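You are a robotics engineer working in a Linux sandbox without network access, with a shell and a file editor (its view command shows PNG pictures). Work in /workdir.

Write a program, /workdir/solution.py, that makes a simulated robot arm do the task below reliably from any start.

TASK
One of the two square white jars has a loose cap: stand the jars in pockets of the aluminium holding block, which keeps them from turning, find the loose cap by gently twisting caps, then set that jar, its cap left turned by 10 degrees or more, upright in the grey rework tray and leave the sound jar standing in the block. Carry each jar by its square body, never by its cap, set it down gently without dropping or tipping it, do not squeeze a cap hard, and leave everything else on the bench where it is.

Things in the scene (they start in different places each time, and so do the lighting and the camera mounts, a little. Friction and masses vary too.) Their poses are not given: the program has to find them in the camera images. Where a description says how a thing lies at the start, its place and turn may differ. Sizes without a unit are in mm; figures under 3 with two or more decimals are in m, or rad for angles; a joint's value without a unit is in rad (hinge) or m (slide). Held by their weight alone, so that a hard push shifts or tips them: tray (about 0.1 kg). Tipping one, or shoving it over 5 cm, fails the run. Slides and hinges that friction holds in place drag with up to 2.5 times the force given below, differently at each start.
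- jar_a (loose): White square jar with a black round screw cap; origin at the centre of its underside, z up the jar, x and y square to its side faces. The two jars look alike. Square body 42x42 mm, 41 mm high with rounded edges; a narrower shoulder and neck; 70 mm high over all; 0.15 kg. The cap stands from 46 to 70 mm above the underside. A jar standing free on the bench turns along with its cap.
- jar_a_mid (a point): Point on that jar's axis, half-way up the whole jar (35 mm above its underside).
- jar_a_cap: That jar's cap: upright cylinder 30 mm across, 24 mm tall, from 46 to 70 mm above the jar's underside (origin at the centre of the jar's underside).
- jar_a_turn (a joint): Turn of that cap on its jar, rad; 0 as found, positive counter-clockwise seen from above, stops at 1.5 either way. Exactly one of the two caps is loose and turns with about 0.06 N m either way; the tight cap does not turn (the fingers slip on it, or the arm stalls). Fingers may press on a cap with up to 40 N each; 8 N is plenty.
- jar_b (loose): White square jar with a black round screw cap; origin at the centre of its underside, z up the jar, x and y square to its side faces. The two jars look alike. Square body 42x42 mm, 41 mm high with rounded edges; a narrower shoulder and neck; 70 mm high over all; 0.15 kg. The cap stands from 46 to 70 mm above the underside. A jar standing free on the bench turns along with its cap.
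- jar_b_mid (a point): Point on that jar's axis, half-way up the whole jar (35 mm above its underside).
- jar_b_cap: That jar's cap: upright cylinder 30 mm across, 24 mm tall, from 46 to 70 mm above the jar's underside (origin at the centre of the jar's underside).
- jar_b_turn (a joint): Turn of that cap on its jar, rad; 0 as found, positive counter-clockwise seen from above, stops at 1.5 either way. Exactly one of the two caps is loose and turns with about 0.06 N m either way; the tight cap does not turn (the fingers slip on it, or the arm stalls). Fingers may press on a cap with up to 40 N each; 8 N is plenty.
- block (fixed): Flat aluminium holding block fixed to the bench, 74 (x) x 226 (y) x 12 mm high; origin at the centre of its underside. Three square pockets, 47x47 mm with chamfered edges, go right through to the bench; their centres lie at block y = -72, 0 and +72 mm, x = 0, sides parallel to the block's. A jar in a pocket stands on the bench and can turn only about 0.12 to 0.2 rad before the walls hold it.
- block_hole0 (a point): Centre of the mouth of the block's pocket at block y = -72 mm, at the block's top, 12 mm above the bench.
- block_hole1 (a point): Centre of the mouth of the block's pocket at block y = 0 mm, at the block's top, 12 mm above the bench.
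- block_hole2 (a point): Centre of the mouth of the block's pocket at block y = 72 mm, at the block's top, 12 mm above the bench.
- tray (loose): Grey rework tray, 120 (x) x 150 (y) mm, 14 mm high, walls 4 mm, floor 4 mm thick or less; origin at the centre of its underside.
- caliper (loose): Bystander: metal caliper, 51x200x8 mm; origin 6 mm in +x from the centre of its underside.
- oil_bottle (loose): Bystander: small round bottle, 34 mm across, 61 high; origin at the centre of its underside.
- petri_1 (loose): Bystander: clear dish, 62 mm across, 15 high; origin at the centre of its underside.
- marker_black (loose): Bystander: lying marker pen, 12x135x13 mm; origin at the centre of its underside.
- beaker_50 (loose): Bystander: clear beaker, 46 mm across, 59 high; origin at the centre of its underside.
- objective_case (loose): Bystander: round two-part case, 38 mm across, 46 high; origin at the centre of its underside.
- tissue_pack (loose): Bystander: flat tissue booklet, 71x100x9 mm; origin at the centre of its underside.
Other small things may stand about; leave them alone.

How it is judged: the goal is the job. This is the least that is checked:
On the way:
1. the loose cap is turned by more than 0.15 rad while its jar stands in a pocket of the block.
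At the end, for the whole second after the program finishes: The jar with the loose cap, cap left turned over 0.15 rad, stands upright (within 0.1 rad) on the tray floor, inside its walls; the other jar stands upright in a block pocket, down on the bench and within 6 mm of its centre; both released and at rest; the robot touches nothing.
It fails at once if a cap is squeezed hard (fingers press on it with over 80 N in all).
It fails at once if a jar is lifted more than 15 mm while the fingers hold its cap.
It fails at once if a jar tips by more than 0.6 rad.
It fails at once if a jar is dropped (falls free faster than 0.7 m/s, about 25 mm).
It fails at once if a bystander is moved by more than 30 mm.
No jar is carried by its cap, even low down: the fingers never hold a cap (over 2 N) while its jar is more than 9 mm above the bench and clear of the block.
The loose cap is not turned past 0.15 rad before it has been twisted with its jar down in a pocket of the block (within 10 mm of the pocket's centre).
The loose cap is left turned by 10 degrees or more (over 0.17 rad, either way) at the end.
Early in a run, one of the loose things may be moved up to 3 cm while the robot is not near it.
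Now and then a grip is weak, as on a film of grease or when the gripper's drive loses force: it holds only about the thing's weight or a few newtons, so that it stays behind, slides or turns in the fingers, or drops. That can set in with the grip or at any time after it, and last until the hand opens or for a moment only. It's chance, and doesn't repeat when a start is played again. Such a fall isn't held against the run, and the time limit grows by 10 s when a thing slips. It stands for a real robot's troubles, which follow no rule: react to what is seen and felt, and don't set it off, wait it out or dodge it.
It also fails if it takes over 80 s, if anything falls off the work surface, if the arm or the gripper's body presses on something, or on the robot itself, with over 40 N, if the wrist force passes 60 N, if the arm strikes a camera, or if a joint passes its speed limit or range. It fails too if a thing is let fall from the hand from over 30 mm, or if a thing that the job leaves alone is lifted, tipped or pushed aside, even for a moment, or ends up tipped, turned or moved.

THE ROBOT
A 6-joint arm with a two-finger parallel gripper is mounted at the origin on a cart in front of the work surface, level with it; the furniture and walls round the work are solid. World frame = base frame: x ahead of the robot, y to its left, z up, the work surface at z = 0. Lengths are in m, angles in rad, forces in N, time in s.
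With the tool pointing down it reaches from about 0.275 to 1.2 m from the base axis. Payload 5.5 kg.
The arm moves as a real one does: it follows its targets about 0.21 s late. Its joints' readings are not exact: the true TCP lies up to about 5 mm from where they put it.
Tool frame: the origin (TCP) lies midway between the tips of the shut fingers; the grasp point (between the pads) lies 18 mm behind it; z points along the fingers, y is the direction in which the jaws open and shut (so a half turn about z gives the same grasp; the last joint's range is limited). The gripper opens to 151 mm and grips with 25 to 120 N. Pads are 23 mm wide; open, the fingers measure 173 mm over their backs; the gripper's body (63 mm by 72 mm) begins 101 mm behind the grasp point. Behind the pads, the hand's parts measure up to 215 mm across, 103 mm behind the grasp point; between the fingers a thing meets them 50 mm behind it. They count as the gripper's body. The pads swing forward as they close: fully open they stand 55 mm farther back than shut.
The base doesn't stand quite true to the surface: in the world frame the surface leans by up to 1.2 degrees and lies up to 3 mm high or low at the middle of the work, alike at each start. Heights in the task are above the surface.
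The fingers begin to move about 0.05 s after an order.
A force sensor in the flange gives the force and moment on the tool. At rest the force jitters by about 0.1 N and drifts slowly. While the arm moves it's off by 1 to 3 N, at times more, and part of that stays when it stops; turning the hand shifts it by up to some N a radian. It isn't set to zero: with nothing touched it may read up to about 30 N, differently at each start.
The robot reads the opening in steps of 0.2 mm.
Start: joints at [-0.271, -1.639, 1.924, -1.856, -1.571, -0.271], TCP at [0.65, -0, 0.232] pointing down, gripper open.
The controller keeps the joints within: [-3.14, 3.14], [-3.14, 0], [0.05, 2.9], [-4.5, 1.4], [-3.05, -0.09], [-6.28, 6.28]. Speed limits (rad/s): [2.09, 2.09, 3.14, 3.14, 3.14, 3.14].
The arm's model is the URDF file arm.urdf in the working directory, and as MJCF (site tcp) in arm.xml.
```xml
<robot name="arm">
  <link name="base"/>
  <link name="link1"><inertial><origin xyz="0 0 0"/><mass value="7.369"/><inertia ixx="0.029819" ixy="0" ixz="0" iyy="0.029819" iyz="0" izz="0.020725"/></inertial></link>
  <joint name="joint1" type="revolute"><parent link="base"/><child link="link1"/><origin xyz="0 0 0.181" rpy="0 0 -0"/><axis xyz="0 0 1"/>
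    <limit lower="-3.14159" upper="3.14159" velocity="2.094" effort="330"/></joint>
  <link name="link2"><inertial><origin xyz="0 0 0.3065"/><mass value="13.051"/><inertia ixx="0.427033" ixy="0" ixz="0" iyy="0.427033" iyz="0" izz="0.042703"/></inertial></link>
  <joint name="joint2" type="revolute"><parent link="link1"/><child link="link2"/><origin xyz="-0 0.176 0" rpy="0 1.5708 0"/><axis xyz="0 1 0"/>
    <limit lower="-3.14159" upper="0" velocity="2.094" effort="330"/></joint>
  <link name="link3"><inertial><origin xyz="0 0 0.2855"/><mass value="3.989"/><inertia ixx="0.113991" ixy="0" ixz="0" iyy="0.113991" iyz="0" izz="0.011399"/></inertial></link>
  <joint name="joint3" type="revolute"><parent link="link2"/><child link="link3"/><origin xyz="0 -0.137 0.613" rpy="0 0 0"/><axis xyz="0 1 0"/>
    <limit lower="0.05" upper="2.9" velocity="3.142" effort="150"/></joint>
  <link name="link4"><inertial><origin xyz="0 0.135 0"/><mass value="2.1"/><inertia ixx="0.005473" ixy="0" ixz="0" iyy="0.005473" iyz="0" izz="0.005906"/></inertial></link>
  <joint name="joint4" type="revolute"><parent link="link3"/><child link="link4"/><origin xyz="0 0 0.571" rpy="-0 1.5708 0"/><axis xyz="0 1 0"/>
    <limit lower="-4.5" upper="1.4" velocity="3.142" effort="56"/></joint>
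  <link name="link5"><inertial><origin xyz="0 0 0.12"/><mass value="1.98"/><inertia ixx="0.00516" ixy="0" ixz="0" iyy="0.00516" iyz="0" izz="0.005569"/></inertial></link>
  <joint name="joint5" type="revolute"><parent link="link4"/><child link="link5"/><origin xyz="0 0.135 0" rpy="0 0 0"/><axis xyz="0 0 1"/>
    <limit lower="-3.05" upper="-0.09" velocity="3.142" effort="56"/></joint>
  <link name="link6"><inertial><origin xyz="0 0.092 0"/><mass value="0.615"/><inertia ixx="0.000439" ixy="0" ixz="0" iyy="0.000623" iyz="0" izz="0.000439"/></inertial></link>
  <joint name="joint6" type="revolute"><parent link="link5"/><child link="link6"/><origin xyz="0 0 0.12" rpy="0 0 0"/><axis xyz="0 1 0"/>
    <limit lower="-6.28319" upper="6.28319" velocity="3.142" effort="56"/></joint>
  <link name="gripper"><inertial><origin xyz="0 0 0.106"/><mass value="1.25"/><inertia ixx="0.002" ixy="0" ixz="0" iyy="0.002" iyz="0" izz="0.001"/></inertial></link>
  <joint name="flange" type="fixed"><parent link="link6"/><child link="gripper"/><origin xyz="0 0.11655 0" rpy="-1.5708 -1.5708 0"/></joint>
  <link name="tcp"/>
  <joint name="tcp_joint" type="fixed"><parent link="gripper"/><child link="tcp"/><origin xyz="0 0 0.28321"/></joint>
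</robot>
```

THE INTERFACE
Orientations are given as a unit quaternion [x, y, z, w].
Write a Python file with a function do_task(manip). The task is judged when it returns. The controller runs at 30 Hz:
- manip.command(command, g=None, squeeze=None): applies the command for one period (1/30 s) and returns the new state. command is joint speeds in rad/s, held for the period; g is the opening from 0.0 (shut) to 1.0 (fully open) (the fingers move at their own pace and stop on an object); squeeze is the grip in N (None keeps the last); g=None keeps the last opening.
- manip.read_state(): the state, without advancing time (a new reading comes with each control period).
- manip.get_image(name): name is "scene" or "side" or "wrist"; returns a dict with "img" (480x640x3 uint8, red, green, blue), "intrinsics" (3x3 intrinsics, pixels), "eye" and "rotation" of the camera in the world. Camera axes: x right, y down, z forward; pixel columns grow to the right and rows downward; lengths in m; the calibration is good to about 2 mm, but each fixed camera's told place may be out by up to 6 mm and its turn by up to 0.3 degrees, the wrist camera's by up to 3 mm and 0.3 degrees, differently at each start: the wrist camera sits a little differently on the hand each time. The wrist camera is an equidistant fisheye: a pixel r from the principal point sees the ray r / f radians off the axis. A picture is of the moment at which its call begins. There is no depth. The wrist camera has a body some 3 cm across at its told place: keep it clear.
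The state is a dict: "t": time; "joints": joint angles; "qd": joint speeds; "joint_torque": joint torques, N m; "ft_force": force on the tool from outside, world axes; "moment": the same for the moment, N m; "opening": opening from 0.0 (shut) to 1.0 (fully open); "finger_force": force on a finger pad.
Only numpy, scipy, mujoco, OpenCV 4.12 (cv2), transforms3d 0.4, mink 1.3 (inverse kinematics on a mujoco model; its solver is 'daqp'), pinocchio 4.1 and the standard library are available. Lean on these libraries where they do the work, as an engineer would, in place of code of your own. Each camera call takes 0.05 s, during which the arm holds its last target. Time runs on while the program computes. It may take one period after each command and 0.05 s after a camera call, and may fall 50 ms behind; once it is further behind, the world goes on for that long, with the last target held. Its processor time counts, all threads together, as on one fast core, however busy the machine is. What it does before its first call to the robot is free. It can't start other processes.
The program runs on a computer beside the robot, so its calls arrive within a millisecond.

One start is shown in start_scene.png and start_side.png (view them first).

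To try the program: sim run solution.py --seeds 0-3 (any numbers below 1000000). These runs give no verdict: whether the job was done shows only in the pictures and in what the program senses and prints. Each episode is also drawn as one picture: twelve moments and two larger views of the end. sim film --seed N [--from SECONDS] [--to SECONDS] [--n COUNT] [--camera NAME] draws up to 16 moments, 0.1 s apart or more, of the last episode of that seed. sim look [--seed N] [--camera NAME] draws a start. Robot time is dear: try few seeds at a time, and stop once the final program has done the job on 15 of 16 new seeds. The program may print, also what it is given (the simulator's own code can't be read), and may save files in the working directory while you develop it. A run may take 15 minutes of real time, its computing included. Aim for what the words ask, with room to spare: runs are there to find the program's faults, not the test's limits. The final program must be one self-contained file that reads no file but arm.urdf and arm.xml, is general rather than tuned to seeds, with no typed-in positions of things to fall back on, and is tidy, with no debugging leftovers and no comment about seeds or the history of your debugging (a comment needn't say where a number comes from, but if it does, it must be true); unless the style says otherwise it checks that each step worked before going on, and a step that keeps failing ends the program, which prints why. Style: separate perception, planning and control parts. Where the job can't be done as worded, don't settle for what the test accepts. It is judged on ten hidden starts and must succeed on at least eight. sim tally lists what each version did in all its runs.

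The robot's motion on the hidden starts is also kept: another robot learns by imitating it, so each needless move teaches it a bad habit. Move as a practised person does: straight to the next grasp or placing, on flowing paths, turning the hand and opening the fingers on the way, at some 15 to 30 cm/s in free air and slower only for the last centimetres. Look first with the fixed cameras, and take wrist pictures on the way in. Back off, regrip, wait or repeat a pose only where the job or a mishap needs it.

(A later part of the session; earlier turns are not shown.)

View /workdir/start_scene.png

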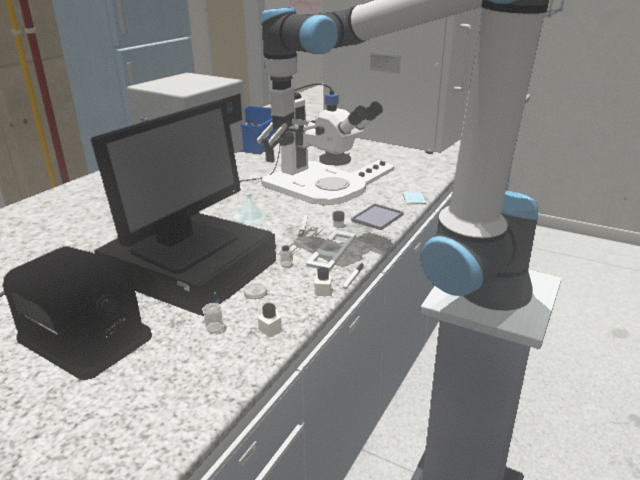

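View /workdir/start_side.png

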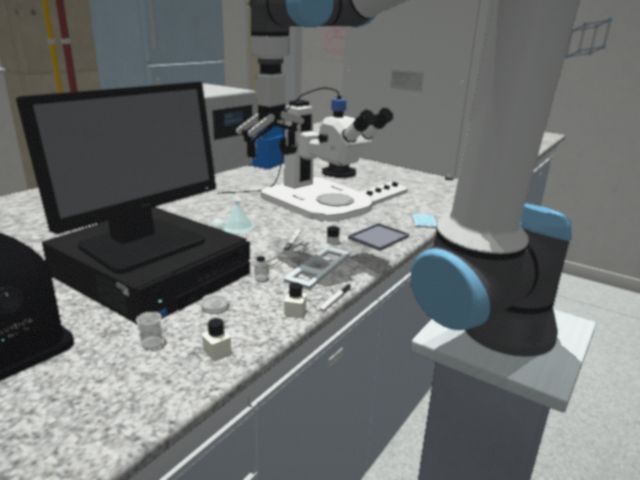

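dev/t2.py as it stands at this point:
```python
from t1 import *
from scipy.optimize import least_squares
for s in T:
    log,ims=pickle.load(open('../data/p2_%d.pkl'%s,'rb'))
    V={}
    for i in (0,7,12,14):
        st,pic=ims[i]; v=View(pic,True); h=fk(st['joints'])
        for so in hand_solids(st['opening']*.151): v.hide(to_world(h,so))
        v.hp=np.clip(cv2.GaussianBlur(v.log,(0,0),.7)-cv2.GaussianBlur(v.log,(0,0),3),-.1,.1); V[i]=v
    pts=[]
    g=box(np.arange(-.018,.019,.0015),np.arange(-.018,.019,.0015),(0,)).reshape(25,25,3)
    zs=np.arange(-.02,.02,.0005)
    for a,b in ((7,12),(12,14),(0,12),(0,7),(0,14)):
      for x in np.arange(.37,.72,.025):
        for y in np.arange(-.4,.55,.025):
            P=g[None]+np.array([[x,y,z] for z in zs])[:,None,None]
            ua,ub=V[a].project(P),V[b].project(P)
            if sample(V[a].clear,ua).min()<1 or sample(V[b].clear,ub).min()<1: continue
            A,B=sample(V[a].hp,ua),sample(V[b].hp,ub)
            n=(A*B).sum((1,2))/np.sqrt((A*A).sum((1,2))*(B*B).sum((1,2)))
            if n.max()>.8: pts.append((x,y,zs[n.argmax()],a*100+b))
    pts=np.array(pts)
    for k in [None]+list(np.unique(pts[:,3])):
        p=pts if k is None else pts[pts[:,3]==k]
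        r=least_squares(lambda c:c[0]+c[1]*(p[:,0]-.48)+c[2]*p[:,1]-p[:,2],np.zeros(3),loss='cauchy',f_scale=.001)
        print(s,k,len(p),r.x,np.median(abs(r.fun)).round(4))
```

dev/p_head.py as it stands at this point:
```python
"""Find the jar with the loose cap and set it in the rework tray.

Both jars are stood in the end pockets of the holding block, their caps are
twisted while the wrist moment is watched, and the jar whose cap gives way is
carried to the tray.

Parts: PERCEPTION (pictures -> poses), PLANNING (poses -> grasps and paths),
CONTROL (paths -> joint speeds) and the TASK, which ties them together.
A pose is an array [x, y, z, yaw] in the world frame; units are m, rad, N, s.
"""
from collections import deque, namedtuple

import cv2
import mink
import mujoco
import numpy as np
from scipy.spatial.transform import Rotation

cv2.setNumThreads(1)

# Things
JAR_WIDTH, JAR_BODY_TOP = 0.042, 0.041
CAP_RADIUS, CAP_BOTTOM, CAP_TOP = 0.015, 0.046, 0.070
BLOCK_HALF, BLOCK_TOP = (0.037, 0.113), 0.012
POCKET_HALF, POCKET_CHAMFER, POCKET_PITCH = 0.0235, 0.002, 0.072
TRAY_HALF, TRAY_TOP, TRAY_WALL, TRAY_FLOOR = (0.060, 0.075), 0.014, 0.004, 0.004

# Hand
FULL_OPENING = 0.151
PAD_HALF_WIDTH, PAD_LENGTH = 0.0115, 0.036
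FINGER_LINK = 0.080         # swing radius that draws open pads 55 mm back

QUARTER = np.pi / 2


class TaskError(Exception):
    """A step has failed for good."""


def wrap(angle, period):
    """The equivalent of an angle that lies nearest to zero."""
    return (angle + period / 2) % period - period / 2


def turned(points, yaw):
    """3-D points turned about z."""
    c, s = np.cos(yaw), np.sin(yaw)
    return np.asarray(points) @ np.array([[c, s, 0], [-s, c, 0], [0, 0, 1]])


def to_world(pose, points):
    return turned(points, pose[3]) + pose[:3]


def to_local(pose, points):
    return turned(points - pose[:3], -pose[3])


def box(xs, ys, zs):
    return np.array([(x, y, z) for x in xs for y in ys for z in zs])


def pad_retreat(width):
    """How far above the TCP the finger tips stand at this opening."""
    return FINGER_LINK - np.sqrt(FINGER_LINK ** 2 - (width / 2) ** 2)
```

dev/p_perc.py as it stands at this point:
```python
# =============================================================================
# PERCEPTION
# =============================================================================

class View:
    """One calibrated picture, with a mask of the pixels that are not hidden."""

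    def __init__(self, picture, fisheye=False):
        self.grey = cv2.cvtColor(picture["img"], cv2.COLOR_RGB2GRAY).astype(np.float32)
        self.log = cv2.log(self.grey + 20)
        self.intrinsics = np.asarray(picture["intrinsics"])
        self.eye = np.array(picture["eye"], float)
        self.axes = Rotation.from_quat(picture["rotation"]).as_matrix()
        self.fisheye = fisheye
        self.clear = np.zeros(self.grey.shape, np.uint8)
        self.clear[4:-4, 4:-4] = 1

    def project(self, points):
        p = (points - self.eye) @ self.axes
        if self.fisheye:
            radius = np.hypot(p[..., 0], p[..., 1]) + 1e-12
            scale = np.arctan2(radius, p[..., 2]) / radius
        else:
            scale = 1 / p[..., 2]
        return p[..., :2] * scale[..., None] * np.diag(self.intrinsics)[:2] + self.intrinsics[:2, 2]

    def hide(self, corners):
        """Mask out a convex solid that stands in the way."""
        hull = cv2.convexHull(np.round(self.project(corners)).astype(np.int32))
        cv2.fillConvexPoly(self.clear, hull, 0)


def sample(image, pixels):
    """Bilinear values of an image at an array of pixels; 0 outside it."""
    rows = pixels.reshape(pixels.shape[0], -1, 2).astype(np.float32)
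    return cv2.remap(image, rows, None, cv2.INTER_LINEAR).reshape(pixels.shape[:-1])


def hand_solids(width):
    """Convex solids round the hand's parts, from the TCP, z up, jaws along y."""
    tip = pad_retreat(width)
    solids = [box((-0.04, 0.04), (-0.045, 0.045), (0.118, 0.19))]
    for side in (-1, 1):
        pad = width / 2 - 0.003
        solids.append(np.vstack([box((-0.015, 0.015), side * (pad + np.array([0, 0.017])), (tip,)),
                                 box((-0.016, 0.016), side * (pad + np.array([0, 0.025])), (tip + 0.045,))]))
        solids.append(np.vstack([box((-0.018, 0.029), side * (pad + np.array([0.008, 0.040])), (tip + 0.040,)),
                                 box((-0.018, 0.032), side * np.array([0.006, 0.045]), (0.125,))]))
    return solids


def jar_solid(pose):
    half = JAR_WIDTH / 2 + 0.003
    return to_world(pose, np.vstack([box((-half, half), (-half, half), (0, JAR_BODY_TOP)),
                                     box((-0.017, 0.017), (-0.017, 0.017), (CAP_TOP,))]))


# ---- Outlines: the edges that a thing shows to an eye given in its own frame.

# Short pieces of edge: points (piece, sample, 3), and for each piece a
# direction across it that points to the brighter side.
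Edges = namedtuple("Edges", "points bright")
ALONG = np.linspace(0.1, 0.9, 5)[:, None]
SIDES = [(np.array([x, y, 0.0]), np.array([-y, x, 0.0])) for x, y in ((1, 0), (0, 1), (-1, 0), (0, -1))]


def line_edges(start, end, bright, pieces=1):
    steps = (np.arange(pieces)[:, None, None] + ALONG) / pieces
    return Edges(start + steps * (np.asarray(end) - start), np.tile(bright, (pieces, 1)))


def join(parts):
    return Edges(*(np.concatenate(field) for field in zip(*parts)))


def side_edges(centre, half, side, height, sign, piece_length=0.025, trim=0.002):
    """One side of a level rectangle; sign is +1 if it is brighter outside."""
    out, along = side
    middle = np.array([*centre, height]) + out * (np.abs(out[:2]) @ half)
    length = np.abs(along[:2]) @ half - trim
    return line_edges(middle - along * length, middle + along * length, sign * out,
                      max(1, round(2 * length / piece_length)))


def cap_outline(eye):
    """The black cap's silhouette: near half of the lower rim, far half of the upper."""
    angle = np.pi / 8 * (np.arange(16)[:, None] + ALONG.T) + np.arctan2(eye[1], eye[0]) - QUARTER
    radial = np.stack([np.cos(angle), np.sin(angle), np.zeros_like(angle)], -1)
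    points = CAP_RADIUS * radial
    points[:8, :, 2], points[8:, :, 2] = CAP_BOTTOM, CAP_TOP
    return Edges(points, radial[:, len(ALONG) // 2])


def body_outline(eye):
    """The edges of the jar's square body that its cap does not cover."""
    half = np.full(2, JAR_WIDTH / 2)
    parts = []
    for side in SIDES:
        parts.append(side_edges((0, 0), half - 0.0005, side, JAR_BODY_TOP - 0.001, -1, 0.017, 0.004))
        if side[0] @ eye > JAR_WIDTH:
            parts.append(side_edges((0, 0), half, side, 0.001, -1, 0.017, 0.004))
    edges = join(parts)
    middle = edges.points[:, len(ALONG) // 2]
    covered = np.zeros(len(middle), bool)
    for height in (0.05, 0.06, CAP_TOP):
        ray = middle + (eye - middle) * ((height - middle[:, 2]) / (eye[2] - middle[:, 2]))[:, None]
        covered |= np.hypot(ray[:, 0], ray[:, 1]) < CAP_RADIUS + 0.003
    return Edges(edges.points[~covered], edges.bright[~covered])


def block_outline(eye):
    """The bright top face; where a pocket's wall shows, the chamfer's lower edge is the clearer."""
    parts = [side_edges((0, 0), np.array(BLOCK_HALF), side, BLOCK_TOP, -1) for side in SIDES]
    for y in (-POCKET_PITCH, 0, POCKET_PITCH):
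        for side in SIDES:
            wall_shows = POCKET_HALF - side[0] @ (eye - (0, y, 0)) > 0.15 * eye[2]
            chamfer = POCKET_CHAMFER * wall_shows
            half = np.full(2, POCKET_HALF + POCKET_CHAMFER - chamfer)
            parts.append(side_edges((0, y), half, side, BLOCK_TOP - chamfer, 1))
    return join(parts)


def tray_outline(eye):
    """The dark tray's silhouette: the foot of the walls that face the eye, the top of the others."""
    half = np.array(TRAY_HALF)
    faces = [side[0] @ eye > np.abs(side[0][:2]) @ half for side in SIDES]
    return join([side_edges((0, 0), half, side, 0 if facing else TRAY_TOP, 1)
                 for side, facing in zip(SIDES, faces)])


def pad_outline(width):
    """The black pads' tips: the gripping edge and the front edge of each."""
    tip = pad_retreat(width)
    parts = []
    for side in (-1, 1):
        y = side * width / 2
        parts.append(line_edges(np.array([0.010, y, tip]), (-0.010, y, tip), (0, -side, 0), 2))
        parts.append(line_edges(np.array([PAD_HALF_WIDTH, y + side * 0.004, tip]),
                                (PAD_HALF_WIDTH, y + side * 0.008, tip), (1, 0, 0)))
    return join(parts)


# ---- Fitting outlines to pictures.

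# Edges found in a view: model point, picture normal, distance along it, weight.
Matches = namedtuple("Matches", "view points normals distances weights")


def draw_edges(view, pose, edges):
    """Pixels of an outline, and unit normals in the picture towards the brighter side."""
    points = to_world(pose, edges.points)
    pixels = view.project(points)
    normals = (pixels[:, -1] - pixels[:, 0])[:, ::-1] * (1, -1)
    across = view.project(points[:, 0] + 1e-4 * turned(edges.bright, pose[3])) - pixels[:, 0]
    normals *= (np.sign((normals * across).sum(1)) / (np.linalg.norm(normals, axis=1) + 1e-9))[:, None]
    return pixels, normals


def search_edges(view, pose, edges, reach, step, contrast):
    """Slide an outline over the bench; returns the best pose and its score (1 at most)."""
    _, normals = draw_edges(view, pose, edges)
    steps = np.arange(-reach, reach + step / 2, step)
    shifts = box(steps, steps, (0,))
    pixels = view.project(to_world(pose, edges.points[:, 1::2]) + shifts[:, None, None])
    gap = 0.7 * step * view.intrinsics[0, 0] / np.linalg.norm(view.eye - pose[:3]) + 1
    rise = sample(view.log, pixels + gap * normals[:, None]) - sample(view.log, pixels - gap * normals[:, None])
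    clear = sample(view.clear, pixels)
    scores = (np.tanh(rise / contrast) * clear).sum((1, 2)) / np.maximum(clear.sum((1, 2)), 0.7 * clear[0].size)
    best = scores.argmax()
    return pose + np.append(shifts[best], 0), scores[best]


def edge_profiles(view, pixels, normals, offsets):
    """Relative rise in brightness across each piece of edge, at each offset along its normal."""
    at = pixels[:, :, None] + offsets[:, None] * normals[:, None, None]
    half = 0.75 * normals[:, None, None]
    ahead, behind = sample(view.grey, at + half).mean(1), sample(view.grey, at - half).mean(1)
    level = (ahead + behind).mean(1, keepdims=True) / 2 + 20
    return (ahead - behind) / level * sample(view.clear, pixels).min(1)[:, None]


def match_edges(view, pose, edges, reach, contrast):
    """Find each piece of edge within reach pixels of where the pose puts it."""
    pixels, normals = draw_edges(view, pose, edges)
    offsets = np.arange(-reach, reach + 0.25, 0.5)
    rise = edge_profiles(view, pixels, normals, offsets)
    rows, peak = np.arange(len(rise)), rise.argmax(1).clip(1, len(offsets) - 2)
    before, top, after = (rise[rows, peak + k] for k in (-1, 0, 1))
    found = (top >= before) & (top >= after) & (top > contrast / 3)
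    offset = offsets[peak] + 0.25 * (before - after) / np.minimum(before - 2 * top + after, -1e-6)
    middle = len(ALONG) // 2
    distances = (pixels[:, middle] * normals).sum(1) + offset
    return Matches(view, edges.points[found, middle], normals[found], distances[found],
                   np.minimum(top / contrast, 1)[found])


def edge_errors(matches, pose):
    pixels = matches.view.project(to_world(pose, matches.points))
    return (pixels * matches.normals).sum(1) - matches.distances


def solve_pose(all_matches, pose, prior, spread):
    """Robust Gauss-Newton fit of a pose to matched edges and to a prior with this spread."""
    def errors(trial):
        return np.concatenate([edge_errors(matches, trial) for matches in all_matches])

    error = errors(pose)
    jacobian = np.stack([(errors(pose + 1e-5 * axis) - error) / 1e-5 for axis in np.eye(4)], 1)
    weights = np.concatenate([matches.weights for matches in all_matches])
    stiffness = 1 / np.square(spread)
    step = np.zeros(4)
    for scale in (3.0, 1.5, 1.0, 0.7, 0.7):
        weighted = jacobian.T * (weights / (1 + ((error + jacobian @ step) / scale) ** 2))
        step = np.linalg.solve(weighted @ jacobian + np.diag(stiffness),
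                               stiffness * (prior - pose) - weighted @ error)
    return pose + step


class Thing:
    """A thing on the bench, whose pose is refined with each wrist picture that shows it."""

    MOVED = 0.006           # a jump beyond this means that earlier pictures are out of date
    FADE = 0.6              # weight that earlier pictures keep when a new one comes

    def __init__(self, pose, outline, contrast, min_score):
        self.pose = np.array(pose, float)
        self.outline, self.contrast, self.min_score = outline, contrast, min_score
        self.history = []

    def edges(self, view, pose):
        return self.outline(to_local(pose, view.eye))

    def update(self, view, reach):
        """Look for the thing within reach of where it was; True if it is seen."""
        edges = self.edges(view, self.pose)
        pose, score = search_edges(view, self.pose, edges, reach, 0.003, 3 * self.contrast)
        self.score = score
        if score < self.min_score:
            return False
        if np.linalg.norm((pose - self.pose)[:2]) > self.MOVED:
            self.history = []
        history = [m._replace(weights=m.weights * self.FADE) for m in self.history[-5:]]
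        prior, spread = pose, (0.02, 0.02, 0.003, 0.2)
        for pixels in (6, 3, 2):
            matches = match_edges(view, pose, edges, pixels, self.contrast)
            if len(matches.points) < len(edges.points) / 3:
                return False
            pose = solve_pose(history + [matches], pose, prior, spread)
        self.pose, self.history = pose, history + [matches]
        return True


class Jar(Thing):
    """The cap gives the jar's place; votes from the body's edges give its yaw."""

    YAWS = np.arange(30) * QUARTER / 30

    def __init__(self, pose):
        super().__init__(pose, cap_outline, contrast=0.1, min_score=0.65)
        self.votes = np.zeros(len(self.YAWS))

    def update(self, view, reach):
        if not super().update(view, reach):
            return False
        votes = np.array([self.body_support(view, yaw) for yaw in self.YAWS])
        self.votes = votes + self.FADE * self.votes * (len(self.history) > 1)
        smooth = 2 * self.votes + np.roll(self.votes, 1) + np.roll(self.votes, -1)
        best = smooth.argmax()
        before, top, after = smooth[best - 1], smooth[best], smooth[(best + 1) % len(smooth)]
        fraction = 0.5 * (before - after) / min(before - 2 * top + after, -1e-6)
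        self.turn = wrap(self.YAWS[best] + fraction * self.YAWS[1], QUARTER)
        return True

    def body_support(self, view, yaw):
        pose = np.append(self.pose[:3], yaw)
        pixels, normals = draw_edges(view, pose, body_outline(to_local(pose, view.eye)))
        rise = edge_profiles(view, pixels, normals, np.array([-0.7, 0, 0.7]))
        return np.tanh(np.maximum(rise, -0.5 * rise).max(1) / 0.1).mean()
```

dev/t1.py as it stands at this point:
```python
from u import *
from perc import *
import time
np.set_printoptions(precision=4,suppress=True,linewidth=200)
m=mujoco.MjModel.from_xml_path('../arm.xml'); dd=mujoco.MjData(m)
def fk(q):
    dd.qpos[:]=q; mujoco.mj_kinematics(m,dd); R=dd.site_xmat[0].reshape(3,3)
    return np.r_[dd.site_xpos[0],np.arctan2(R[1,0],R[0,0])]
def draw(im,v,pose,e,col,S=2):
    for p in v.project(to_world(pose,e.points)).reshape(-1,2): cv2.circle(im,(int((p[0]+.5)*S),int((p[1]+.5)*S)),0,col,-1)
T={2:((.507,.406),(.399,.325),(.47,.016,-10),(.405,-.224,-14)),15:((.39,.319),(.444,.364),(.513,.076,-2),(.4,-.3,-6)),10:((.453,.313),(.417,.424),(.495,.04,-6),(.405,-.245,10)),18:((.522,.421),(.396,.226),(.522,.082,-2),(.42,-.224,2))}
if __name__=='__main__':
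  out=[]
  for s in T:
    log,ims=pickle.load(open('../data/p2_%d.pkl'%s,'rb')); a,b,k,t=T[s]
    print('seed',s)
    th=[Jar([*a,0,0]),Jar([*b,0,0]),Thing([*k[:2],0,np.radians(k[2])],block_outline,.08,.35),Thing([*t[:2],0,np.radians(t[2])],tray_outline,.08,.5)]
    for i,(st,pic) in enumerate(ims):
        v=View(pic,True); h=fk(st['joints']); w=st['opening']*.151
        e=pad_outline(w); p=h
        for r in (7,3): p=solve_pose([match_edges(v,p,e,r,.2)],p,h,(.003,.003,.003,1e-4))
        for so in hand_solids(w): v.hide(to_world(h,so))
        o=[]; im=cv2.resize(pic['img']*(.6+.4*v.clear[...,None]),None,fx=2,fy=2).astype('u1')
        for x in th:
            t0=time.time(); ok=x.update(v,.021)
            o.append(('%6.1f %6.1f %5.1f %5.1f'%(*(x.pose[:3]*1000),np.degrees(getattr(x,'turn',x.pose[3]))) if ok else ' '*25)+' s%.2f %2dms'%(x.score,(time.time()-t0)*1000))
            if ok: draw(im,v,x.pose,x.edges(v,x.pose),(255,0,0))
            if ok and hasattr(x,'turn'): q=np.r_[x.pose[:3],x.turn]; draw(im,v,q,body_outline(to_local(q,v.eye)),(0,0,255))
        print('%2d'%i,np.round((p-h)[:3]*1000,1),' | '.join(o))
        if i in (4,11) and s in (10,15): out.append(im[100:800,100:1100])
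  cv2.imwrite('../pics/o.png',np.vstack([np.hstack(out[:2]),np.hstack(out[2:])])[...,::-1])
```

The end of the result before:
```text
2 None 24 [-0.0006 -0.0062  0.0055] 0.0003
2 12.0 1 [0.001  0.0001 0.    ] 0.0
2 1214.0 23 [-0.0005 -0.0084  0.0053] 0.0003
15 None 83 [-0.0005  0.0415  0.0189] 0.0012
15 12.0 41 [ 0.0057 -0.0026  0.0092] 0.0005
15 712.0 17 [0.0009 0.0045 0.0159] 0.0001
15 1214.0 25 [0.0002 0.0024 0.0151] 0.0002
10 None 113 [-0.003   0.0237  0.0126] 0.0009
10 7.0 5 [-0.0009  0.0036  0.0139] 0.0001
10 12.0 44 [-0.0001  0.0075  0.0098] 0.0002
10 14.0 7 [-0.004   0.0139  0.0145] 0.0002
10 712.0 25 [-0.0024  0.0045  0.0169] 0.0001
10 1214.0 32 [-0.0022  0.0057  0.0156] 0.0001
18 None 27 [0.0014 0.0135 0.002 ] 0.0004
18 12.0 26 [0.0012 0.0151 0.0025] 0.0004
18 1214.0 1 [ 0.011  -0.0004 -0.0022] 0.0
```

```bash
cd /workdir/dev; cat > t2.py <<'E'
from t1 import *
from scipy.optimize import least_squares
import copy
for s in T:
    log,ims=pickle.load(open('../data/p2_%d.pkl'%s,'rb'))
    V={}
    for i in range(15):
        st,pic=ims[i]; v=View(pic,True); h=fk(st['joints']); v.h=h
        for so in hand_solids(st['opening']*.151): v.hide(to_world(h,so))
        v.hp=np.clip(cv2.GaussianBlur(v.log,(0,0),.7)-cv2.GaussianBlur(v.log,(0,0),3),-.1,.1); V[i]=v
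    g=box(np.arange(-22,23)*.001,np.arange(-22,23)*.001,(0,)).reshape(45,45,3); G=box(np.arange(-32,33)*.001,np.arange(-32,33)*.001,(0,)).reshape(65,65,3)
    M={}
    for a,b in ((7,12),(12,14),(0,12),(0,7),(0,14)):
      L=[]
      for x in np.arange(.37,.72,.025):
        for y in np.arange(-.4,.55,.025):
            c=np.array([x,y,.015*y]); ua,ub=V[a].project(g+c),V[b].project(G+c)
            if sample(V[a].clear,ua).min()<1 or sample(V[b].clear,ub).min()<1: continue
            r=cv2.matchTemplate(sample(V[b].hp,ub),sample(V[a].hp,ua),cv2.TM_CCOEFF_NORMED)
            i,j=np.unravel_index(r.argmax(),r.shape)
            if r.max()>.72 and 0<i<20 and 0<j<20:
                f=lambda p,q,t:.5*(p-t)/(p-2*q+t)
                d=np.array([i-10+f(*r[i-1:i+2,j]),j-10+f(*r[i,j-1:j+2]),0])*.001
                L.append(np.r_[V[a].project(c),V[b].project(c+d),d[:2]])
      if len(L)>3: M[a,b]=np.array(L); print(s,a,b,len(L),np.median(M[a,b][:,4:],0)*1000,M[a,b][:,4:].std(0)*1000)
    def back(v,uv,p):
        K=v.intrinsics; w=(uv-K[:2,2])/(K[0,0]*(1+p[6])); r=np.linalg.norm(w,axis=1,keepdims=True); th=r*(1+p[7]*r*r)
        d=np.c_[w/r*np.sin(th),np.cos(th)]@(Rot.from_rotvec(p[3:6]).as_matrix()@v.axes).T
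        n=np.array([-p[1],-p[2],1]); t=(p[0]-.48*p[1]-n@v.eye)/(d@n); return v.eye+t[:,None]*d
    for w in (1e3,1):
        def res(p): return np.concatenate([((back(V[a],m_[:,:2],p)-back(V[b],m_[:,2:4],p))[:,:2]).ravel() for (a,b),m_ in M.items()]+[p[3:6]*.05,p[6:]*.02*w])
        r=least_squares(res,np.zeros(8),loss='cauchy',f_scale=.0005); print('   ',r.x,np.median(abs(r.fun))*1000)
E
python t2.py
```

```text
2 7 12 20 [ 3.6326 -1.5722] [0.1813 0.4569]
2 12 14 42 [ 1.4697 -0.9875] [1.0362 1.1598]
2 0 12 28 [ 0.5341 -2.517 ] [0.7954 0.5421]
2 0 14 14 [ 1.3893 -3.0999] [0.2646 0.5293]
    [-0.0015  0.0104  0.0142  0.0037 -0.0019  0.007  -0.      0.    ] 0.34655912389489063
    [ 0.0058  0.0041  0.0138  0.0041 -0.0019  0.0065 -0.0214 -0.011 ] 0.33185813442762613
15 7 12 21 [0.6161 1.4486] [0.2147 0.2373]
15 12 14 40 [ 1.3882 -0.1508] [0.2687 0.1915]
15 0 12 55 [ 1.4296 -2.6482] [0.5442 0.5768]
15 0 7 18 [ 0.3814 -2.4592] [0.3335 0.2596]
15 0 14 17 [ 2.5641 -2.7136] [0.1047 0.1931]
    [-0.001   0.0231  0.0182  0.0011 -0.0065  0.0046 -0.     -0.    ] 0.22807719119193678
    [ 0.005   0.0114  0.0111 -0.0056 -0.0066  0.0047 -0.0172 -0.012 ] 0.3306543228674963
10 7 12 28 [ 1.3394 -0.9743] [0.5099 0.3283]
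10 12 14 39 [ 0.5339 -1.6556] [0.4315 0.5363]
10 0 12 65 [-0.0616 -1.5818] [1.6211 0.966 ]
10 0 7 20 [-1.8885  0.5245] [0.3146 0.4101]
10 0 14 24 [ 0.1179 -3.0602] [0.2468 0.3219]
    [-0.0031  0.0176  0.0153 -0.0003 -0.0012  0.004  -0.      0.    ] 0.3532181855809696
    [ 0.0016  0.0087  0.0125 -0.0034 -0.0021  0.0049 -0.0124 -0.0072] 0.3195208359528523
18 7 12 17 [2.71   1.6863] [0.5601 3.9913]
18 12 14 23 [2.7267 0.627 ] [0.3872 1.4017]
18 0 12 43 [ 0.52   -3.1046] [1.9852 1.8068]
18 0 14 11 [ 2.9093 -1.9766] [0.1657 0.2984]
    [-0.0001  0.0186  0.0159  0.0035 -0.0008  0.0076 -0.     -0.    ] 0.3321171147221136
    [ 0.0041  0.0072  0.0137 -0.0015 -0.001   0.0079 -0.0105 -0.0084] 0.3021294089122495
```

```bash
cd /workdir/dev; python - <<'E'
h=open('p_head.py').read()
h=h.replace('''A pose is an array [x, y, z, yaw] in the world frame; units are m, rad, N, s.''','''A pose is an array [x, y, z, yaw] in the bench frame, which is the world frame
levelled with the work surface. Units are m, rad, N and s.''')
h=h.replace('''QUARTER = np.pi / 2
''','''# Lean of the work surface against the robot's base, measured from wrist pictures.
BENCH_AXES = Rotation.from_rotvec([0.015, -0.008, 0]).as_matrix()
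BENCH_ORIGIN = np.array([0, 0, -0.003])

QUARTER = np.pi / 2
''')
open('p_head.py','w').write(h)
p=open('p_perc.py').read()
p=p.replace('''np.array(picture["eye"], float)''','''(picture["eye"] - BENCH_ORIGIN) @ BENCH_AXES''').replace('''self.axes = Rotation''','''self.axes = BENCH_AXES.T @ Rotation''')
a=p.index('def hand_solids'); b=p.index('def jar_solid')
p=p[:a]+'''def hand_solids(width):
    """Convex solids round the hand's parts, from the TCP, z up, jaws along y."""
    tip, pad = pad_retreat(width), width / 2 - 0.002
    solids = [box((-0.03, 0.016), (-0.04, 0.04), (0.128, 0.19))]
    for side in (-1, 1):
        def slab(x, y_from, y_to, z):
            return box((-x, x), (side * y_from, side * y_to), (z,))
        solids.append(np.vstack([slab(0.014, pad, pad + 0.015, tip), slab(0.014, pad, pad + 0.02, tip + 0.045)]))
        solids.append(np.vstack([slab(0.019, pad + 0.006, pad + 0.038, tip + 0.05), slab(0.022, 0.006, 0.042, 0.135)]))
    return solids


'''+p[b:]
a=p.index('class Thing')
p=p[:a]+'''def fit_outline(view, pose, edges, contrast, spread, history=()):
    """Settle a roughly placed outline on the picture; None if too little of it is found."""
    prior = pose
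    for reach in (6, 3, 2):
        matches = match_edges(view, pose, edges, reach, contrast)
        if len(matches.points) < len(edges.points) / 3:
            return None
        pose = solve_pose([*history, matches], pose, prior, spread)
    return pose, matches


class Thing:
    """A thing on the bench, whose pose is refined with each wrist picture that shows it."""

    MOVED = 0.006           # a jump beyond this means that earlier pictures are out of date
    FADE = 0.5              # weight that earlier pictures keep when a new one comes

    def __init__(self, pose, outline, contrast, min_score, height_spread):
        self.pose = np.array(pose, float)
        self.outline, self.contrast, self.min_score = outline, contrast, min_score
        self.spread = (0.02, 0.02, height_spread, 0.2)
        self.history = []

    def update(self, view, reach):
        """Look for the thing within reach of where it was; True if it is seen."""
        edges = self.outline(to_local(self.pose, view.eye))
        pose, score = search_edges(view, self.pose, edges, reach, 3 * self.contrast)
        if score < self.min_score:
            return False
        moved = np.linalg.norm((pose - self.pose)[:2]) > self.MOVED
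        history = [] if moved else [m._replace(weights=m.weights * self.FADE) for m in self.history[-4:]]
        fit = fit_outline(view, pose, self.outline(to_local(pose, view.eye)), self.contrast, self.spread, history)
        if fit is None:
            return False
        self.pose, self.history = fit[0], history + [fit[1]]
        return True


class Jar(Thing):
    """The cap gives the jar's place; votes from the body's edges give its yaw."""

    YAWS = np.arange(30) * QUARTER / 30

    def __init__(self, position):
        super().__init__([*position, 0, 0], cap_outline, contrast=0.1, min_score=0.75, height_spread=1e-5)
        self.votes = np.zeros(len(self.YAWS))
        self.yaw = 0.0

    def update(self, view, reach):
        if not super().update(view, reach):
            return False
        votes = np.array([self.body_support(view, yaw) for yaw in self.YAWS])
        self.votes = votes + (0.8 * self.votes if len(self.history) > 1 else 0)
        smooth = 2 * self.votes + np.roll(self.votes, 1) + np.roll(self.votes, -1)
        best = smooth.argmax()
        before, top, after = smooth[best - 1], smooth[best], smooth[(best + 1) % len(smooth)]
        fraction = 0.5 * (before - after) / min(before - 2 * top + after, -1e-6)
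        self.yaw = self.YAWS[best] + fraction * self.YAWS[1]
        return True

    def body_support(self, view, yaw):
        pose = np.append(self.pose[:3], yaw)
        pixels, normals = draw_edges(view, pose, body_outline(to_local(pose, view.eye)))
        rise = edge_profiles(view, pixels, normals, np.array([-0.7, 0, 0.7]))
        return np.tanh(np.maximum(rise, -0.5 * rise).max(1) / 0.1).mean()

    def put(self, pose):
        """Take note that the jar has been set down at this pose."""
        self.pose, self.yaw, self.history = np.array(pose), pose[3], []


# ---- Finding things anywhere in the work area.

CELL = 0.003
AREA_X, AREA_Y = np.arange(0.30, 0.76, CELL), np.arange(-0.55, 0.60, CELL)
AREA = box(AREA_X, AREA_Y, (0,)).reshape(len(AREA_X), len(AREA_Y), 3)


def find_jars(view, count):
    """Places where a fixed camera sees a black cap over a smooth, bright body."""
    shade = sample(view.log, view.project(AREA + (0, 0, (CAP_BOTTOM + CAP_TOP) / 2)))
    places = AREA[shade < np.median(shade) - 0.4]
    toward = (view.eye - places) * (1, 1, 0)
    toward /= np.linalg.norm(toward, axis=1, keepdims=True)
    axes = np.stack([turned(toward, QUARTER), toward, np.broadcast_to((0, 0, 1), toward.shape)], 1)

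    def probe(image, offsets_mm):
        return sample(image, view.project(places[:, None] + np.array(offsets_mm) / 1000 @ axes))

    body = [(across, 18, z) for across in (-13, 0, 13) for z in (8, 18, 30)]
    cap = probe(view.log, [(0, -8, 70), (-10, 0, 68), (10, 0, 68), (0, 15, 62),
                           (-10, 10, 53), (10, 10, 53), (0, 15, 51)]).max(1)
    below = probe(view.log, body + [(0, 21, 38)]).min(1)
    beside = np.median(probe(view.log, [(-19, 0, 56), (19, 0, 56), (0, -21, 71)]), 1)
    speckle = cv2.blur(np.abs(view.log - cv2.medianBlur(view.log, 5)), (3, 3))
    roughness = np.sort(probe(speckle, body), 1)[:, :6].mean(1)
    scores = np.minimum(below - cap, beside - cap + 0.2) * 0.02 / (roughness + 0.005)
    found = []
    while len(found) < count and scores.max() > 0.4:
        found.append(places[scores.argmax(), :2])
        scores[np.linalg.norm(places[:, :2] - found[-1], axis=1) < JAR_WIDTH] = 0
    return found


def bench_gradient(view, height):
    """Brightness gradient over the work area at this height, levelled to unit length at most."""
    pixels = view.project(AREA + (0, 0, height))
    plan = sample(view.log, pixels)
    gradient = np.stack([cv2.Sobel(plan, -1, 0, 1), cv2.Sobel(plan, -1, 1, 0)]) / 8
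    return gradient / (np.hypot(*gradient) + 0.03) * sample(view.clear, pixels)


class FlatShapeFinder:
    """Finds a flat shape at any place and yaw by correlating its edges with the gradient."""

    YAWS = np.arange(-18, 18) * np.pi / 36
    SIZE = [cv2.getOptimalDFTSize(n + 42) for n in AREA.shape[:2]]

    def __init__(self, edges):
        self.spectra = []
        for yaw in self.YAWS:
            cells = np.round(turned(edges.points, yaw).reshape(-1, 3)[:, :2] / CELL).astype(int)
            bright = np.repeat(turned(edges.bright, yaw), len(ALONG), 0) / len(cells)
            kernels = np.zeros((2, *self.SIZE), np.float32)
            for axis in (0, 1):
                np.add.at(kernels[axis], tuple(cells.T), bright[:, axis])
            self.spectra.append([cv2.dft(kernel) for kernel in kernels])

    def search(self, views):
        """Generator that pauses after each bit of work; returns the best pose and its score."""
        fields = []
        for view in views:
            padded = np.zeros((2, *self.SIZE), np.float32)
            padded[:, :len(AREA_X), :len(AREA_Y)] = bench_gradient(view, 0.01)
            fields.append([cv2.dft(part) for part in padded])
            yield
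        best = (-np.inf, None)
        for index, (yaw, kernels) in enumerate(zip(self.YAWS, self.spectra)):
            maps = [cv2.idft(sum(cv2.mulSpectrums(f, k, 0, conjB=True) for f, k in zip(field, kernels)),
                             flags=cv2.DFT_REAL_OUTPUT | cv2.DFT_SCALE)[:len(AREA_X), :len(AREA_Y)]
                    for field in fields]
            # The first view gives the place; the others may disagree with it by a few cells.
            total = (maps[0] + sum(cv2.dilate(other, np.ones((9, 9))) for other in maps[1:])) / len(maps)
            if total.max() > best[0]:
                best = total.max(), np.append(AREA.reshape(-1, 3)[total.argmax()], yaw)
            if index % 9 == 8:
                yield
        return best[1], best[0]


ABOVE = np.array([0, 0, 10.0])
BLOCK_FINDER = FlatShapeFinder(join(
    [side_edges((0, 0), np.array(BLOCK_HALF), side, 0, -1) for side in SIDES]
    + [side_edges((0, y * POCKET_PITCH), np.full(2, POCKET_HALF), side, 0, 1) for side in SIDES for y in (-1, 0, 1)]))
TRAY_FINDER = FlatShapeFinder(join(
    [side_edges((0, 0), np.add(TRAY_HALF, grow), side, 0, sign) for side in SIDES
     for grow, sign in ((0.003, 1), (-0.007, -0.5))]))
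'''
p=p.replace('''def search_edges(view, pose, edges, reach, step, contrast):''','''def search_edges(view, pose, edges, reach, contrast, step=0.003):''').replace("ABOVE = np.array([0, 0, 10.0])\n","")
open('p_perc.py','w').write(p)
E
cat p_head.py p_perc.py > perc.py; cat > t3.py <<'E'
from t1 import *
def run(g):
    ts=[]
    while True:
        t=time.time()
        try: next(g); ts.append(time.time()-t)
        except StopIteration as e: return e.value,len(ts),round(max(ts),3)
for s in range(24):
    d=load(s); t=time.time(); sc=View(d['scene']); J=find_jars(sc,4); t=time.time()-t
    w=View(d['wrist'],True); h=fk(d['state']['joints'])
    for so in hand_solids(.151): w.hide(to_world(h,so))
    b=run(BLOCK_FINDER.search([w,sc])); tr=run(TRAY_FINDER.search([sc,View(d['side'])]))
    print(s,np.array(J).ravel(),'%.3f'%t,b[0][0],'%.2f'%b[0][1],b[1:],tr[0][0],'%.2f'%tr[0][1])
# rims of round things
def rim(views,r,z):
    K=int(r/.002)+3; yy,xx=np.meshgrid(np.arange(-K,K+1)*.002,np.arange(-K,K+1)*.002); rr=np.hypot(xx,yy)+1e-9; wt=np.exp(-((rr-r)/.002)**2); wt/=wt.sum()
    k1=(wt*(xx*xx-yy*yy)/rr**2).astype('f4'); k2=(wt*2*xx*yy/rr**2).astype('f4')
    xs,ys=np.arange(.33,.66,.002),np.arange(-.2,.58,.002); P=box(xs,ys,(z,)).reshape(len(xs),len(ys),3); out=[]
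    for v in views:
        px=v.project(P); pl=sample(v.log,px); gx,gy=cv2.Sobel(pl,-1,0,1,ksize=1)/2,cv2.Sobel(pl,-1,1,0,ksize=1)/2; n=(gx*gx+gy*gy+.02**2)/np.maximum(sample(v.clear,px),1e-6).astype('f4')
        out.append(cv2.filter2D((gx*gx-gy*gy)/n,-1,k1)+cv2.filter2D(2*gx*gy/n,-1,k2))
    return xs,ys,np.mean(out,0)
rows=[]
for s in T:
    log,ims=pickle.load(open('../data/p2_%d.pkl'%s,'rb')); vs=[]
    for i in (1,2,3,4):
        st,pic=ims[i]; v=View(pic,True); h=fk(st['joints']); h[:3]=(h[:3]-BENCH_ORIGIN)@BENCH_AXES
        for so in hand_solids(st['opening']*.151): v.hide(to_world(h,so))
        vs.append(v)
    row=[(pic['img']*(.5+.5*v.clear[...,None])).astype('u1')[100:430]]
    for r,z in ((.022,.059),(.011,.061),(.019,.046)):
        xs,ys,S=rim(vs,r,z); row.append(cv2.resize(cv2.cvtColor(np.clip(S[::-1,::-1]*700,0,255).astype('u1'),cv2.COLOR_GRAY2RGB),(560,330)))
        o=[]
        for k in range(4):
            i,j=np.unravel_index(S.argmax(),S.shape); o.append('%.3f %.3f %.2f'%(xs[i],ys[j],S.max())); S[max(i-10,0):i+10,max(j-10,0):j+10]=0
        print(s,r,o)
    rows.append(np.hstack(row))
cv2.imwrite('../pics/o.png',np.vstack(rows)[...,::-1])
E
python t3.py
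```

View /workdir/pics/o.png

```text
0 [0.456 0.326 0.399 0.245] 0.032 [ 0.498  -0.016   0.     -0.2618] 0.67 (6, 0.009) [ 0.426  -0.223   0.      0.0873] 0.39
1 [ 0.462  0.431  0.456  0.215  0.756 -0.541] 0.026 [0.48   0.023  0.     0.0873] 0.52 (6, 0.006) [ 0.447  -0.196   0.     -0.0873] 0.53
2 [ 0.396  0.332  0.501  0.416  0.504 -0.07   0.42  -0.202] 0.029 [ 0.477   0.023   0.     -0.1745] 0.58 (6, 0.006) [ 0.414  -0.223   0.     -0.1745] 0.41
3 [0.471 0.35  0.399 0.296] 0.029 [0.486  0.038  0.     0.0873] 0.58 (6, 0.006) [ 0.408  -0.271   0.     -0.1745] 0.52
4 [ 0.444  0.395  0.45   0.299  0.567 -0.079] 0.024 [ 0.498   0.002   0.     -0.1745] 0.56 (6, 0.006) [ 0.468  -0.313   0.     -0.1745] 0.51
5 [ 0.513  0.392  0.399  0.248  0.516 -0.106] 0.027 [ 0.525   0.062   0.     -0.0873] 0.66 (6, 0.006) [ 0.408  -0.271   0.     -0.2618] 0.56
6 [ 0.489  0.275  0.417  0.407  0.528 -0.07 ] 0.023 [0.45  0.005 0.    0.   ] 0.57 (6, 0.006) [ 0.474  -0.238   0.     -0.0873] 0.56
7 [ 0.408  0.224  0.387  0.38   0.75  -0.55 ] 0.027 [ 0.477  -0.004   0.     -0.1745] 0.61 (6, 0.007) [ 0.414  -0.214   0.      0.1745] 0.55
8 [0.45  0.419 0.459 0.233] 0.023 [0.453  0.044  0.     0.0873] 0.60 (6, 0.006) [ 0.42   -0.337   0.     -0.0873] 0.51
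9 [ 0.435  0.44   0.393  0.275  0.75  -0.547  0.519 -0.136] 0.025 [0.486  0.035  0.     0.0873] 0.68 (6, 0.007) [ 0.453  -0.271   0.      0.1745] 0.51
10 [0.411 0.434 0.447 0.32 ] 0.026 [ 0.501   0.044   0.     -0.1745] 0.49 (6, 0.006) [ 0.414  -0.247   0.      0.1745] 0.44
11 [ 0.393  0.305  0.513  0.32   0.555 -0.124] 0.024 [ 0.456  -0.025   0.     -0.2618] 0.55 (6, 0.006) [ 0.402  -0.235   0.     -0.1745] 0.32
12 [0.402 0.422 0.477 0.323] 0.024 [ 0.516   0.05    0.     -0.1745] 0.61 (6, 0.006) [ 0.462  -0.229   0.     -0.1745] 0.59
13 [0.405 0.416 0.435 0.215] 0.024 [ 0.501   0.017   0.     -0.2618] 0.58 (6, 0.006) [ 0.396  -0.241   0.     -0.2618] 0.55
14 [ 0.447  0.395  0.45   0.236  0.585 -0.076  0.756 -0.55 ] 0.025 [0.558  0.035  0.     0.2618] 0.50 (6, 0.007) [ 0.489  -0.196   0.      0.0873] 0.49
15 [ 0.387  0.326  0.441  0.371  0.552 -0.121  0.744 -0.55 ] 0.026 [ 0.519   0.08    0.     -0.0873] 0.51 (6, 0.006) [ 0.408  -0.301   0.     -0.0873] 0.59
16 [ 0.402  0.266  0.387  0.398  0.747 -0.535] 0.025 [ 0.504  -0.025   0.     -0.2618] 0.59 (6, 0.006) [ 0.423  -0.235   0.      0.1745] 0.45
17 [0.399 0.347 0.423 0.248] 0.026 [0.489 0.02  0.    0.   ] 0.56 (6, 0.006) [ 0.45   -0.253   0.      0.0873] 0.53
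18 [ 0.393  0.233  0.516  0.428  0.735 -0.55 ] 0.028 [0.528 0.086 0.    0.   ] 0.62 (6, 0.007) [ 0.429 -0.223  0.     0.   ] 0.53
19 [ 0.492  0.431  0.402  0.281  0.51  -0.1  ] 0.025 [ 0.489   0.047   0.     -0.1745] 0.61 (6, 0.006) [ 0.453 -0.28   0.     0.   ] 0.53
20 [ 0.423  0.365  0.483  0.212  0.513 -0.085] 0.024 [0.453  0.002  0.     0.0873] 0.62 (6, 0.006) [ 0.465  -0.28    0.      0.2618] 0.39
21 [ 0.435  0.308  0.513  0.347  0.549 -0.121] 0.029 [ 0.444  -0.031   0.     -0.4363] 0.59 (6, 0.006) [ 0.45   -0.289   0.     -0.1745] 0.53
22 [ 0.435  0.398  0.372  0.311  0.732 -0.55 ] 0.023 [ 0.435 -0.019  0.     0.   ] 0.45 (6, 0.006) [ 0.405  -0.223   0.      0.1745] 0.48
23 [ 0.462  0.221  0.399  0.353  0.561 -0.13 ] 0.022 [ 0.525   0.008   0.     -0.1745] 0.67 (6, 0.006) [ 0.459  -0.232   0.     -0.0873] 0.40
2 0.022 ['0.574 0.456 0.42', '0.512 0.396 0.32', '0.550 -0.122 0.22', '0.596 0.112 0.22']
2 0.011 ['0.600 0.102 0.70', '0.516 0.404 0.47', '0.524 0.382 0.32', '0.432 0.334 0.30']
2 0.019 ['0.540 -0.140 0.39', '0.512 0.404 0.36', '0.568 0.472 0.35', '0.604 0.098 0.31']
15 0.022 ['0.568 0.458 0.47', '0.454 0.370 0.41', '0.560 0.310 0.31', '0.602 -0.166 0.29']
15 0.011 ['0.614 0.090 0.80', '0.448 0.374 0.38', '0.468 0.358 0.27', '0.416 0.316 0.27']
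15 0.019 ['0.452 0.374 0.57', '0.596 -0.178 0.52', '0.618 0.090 0.33', '0.566 0.470 0.33']
10 0.022 ['0.568 0.452 0.39', '0.452 0.314 0.37', '0.420 0.428 0.31', '0.552 0.340 0.27']
10 0.011 ['0.576 0.166 0.71', '0.412 0.442 0.38', '0.428 0.416 0.36', '0.454 0.324 0.34']
10 0.019 ['0.534 -0.174 0.44', '0.416 0.432 0.44', '0.452 0.322 0.39', '0.404 0.452 0.38']
18 0.022 ['0.560 0.492 0.42', '0.524 0.426 0.34', '0.588 -0.114 0.32', '0.572 0.468 0.28']
18 0.011 ['0.618 0.116 0.70', '0.526 0.432 0.40', '0.534 0.410 0.37', '0.580 0.354 0.25']
18 0.019 ['0.580 -0.126 0.51', '0.522 0.430 0.48', '0.570 0.468 0.31', '0.552 0.502 0.28']
```

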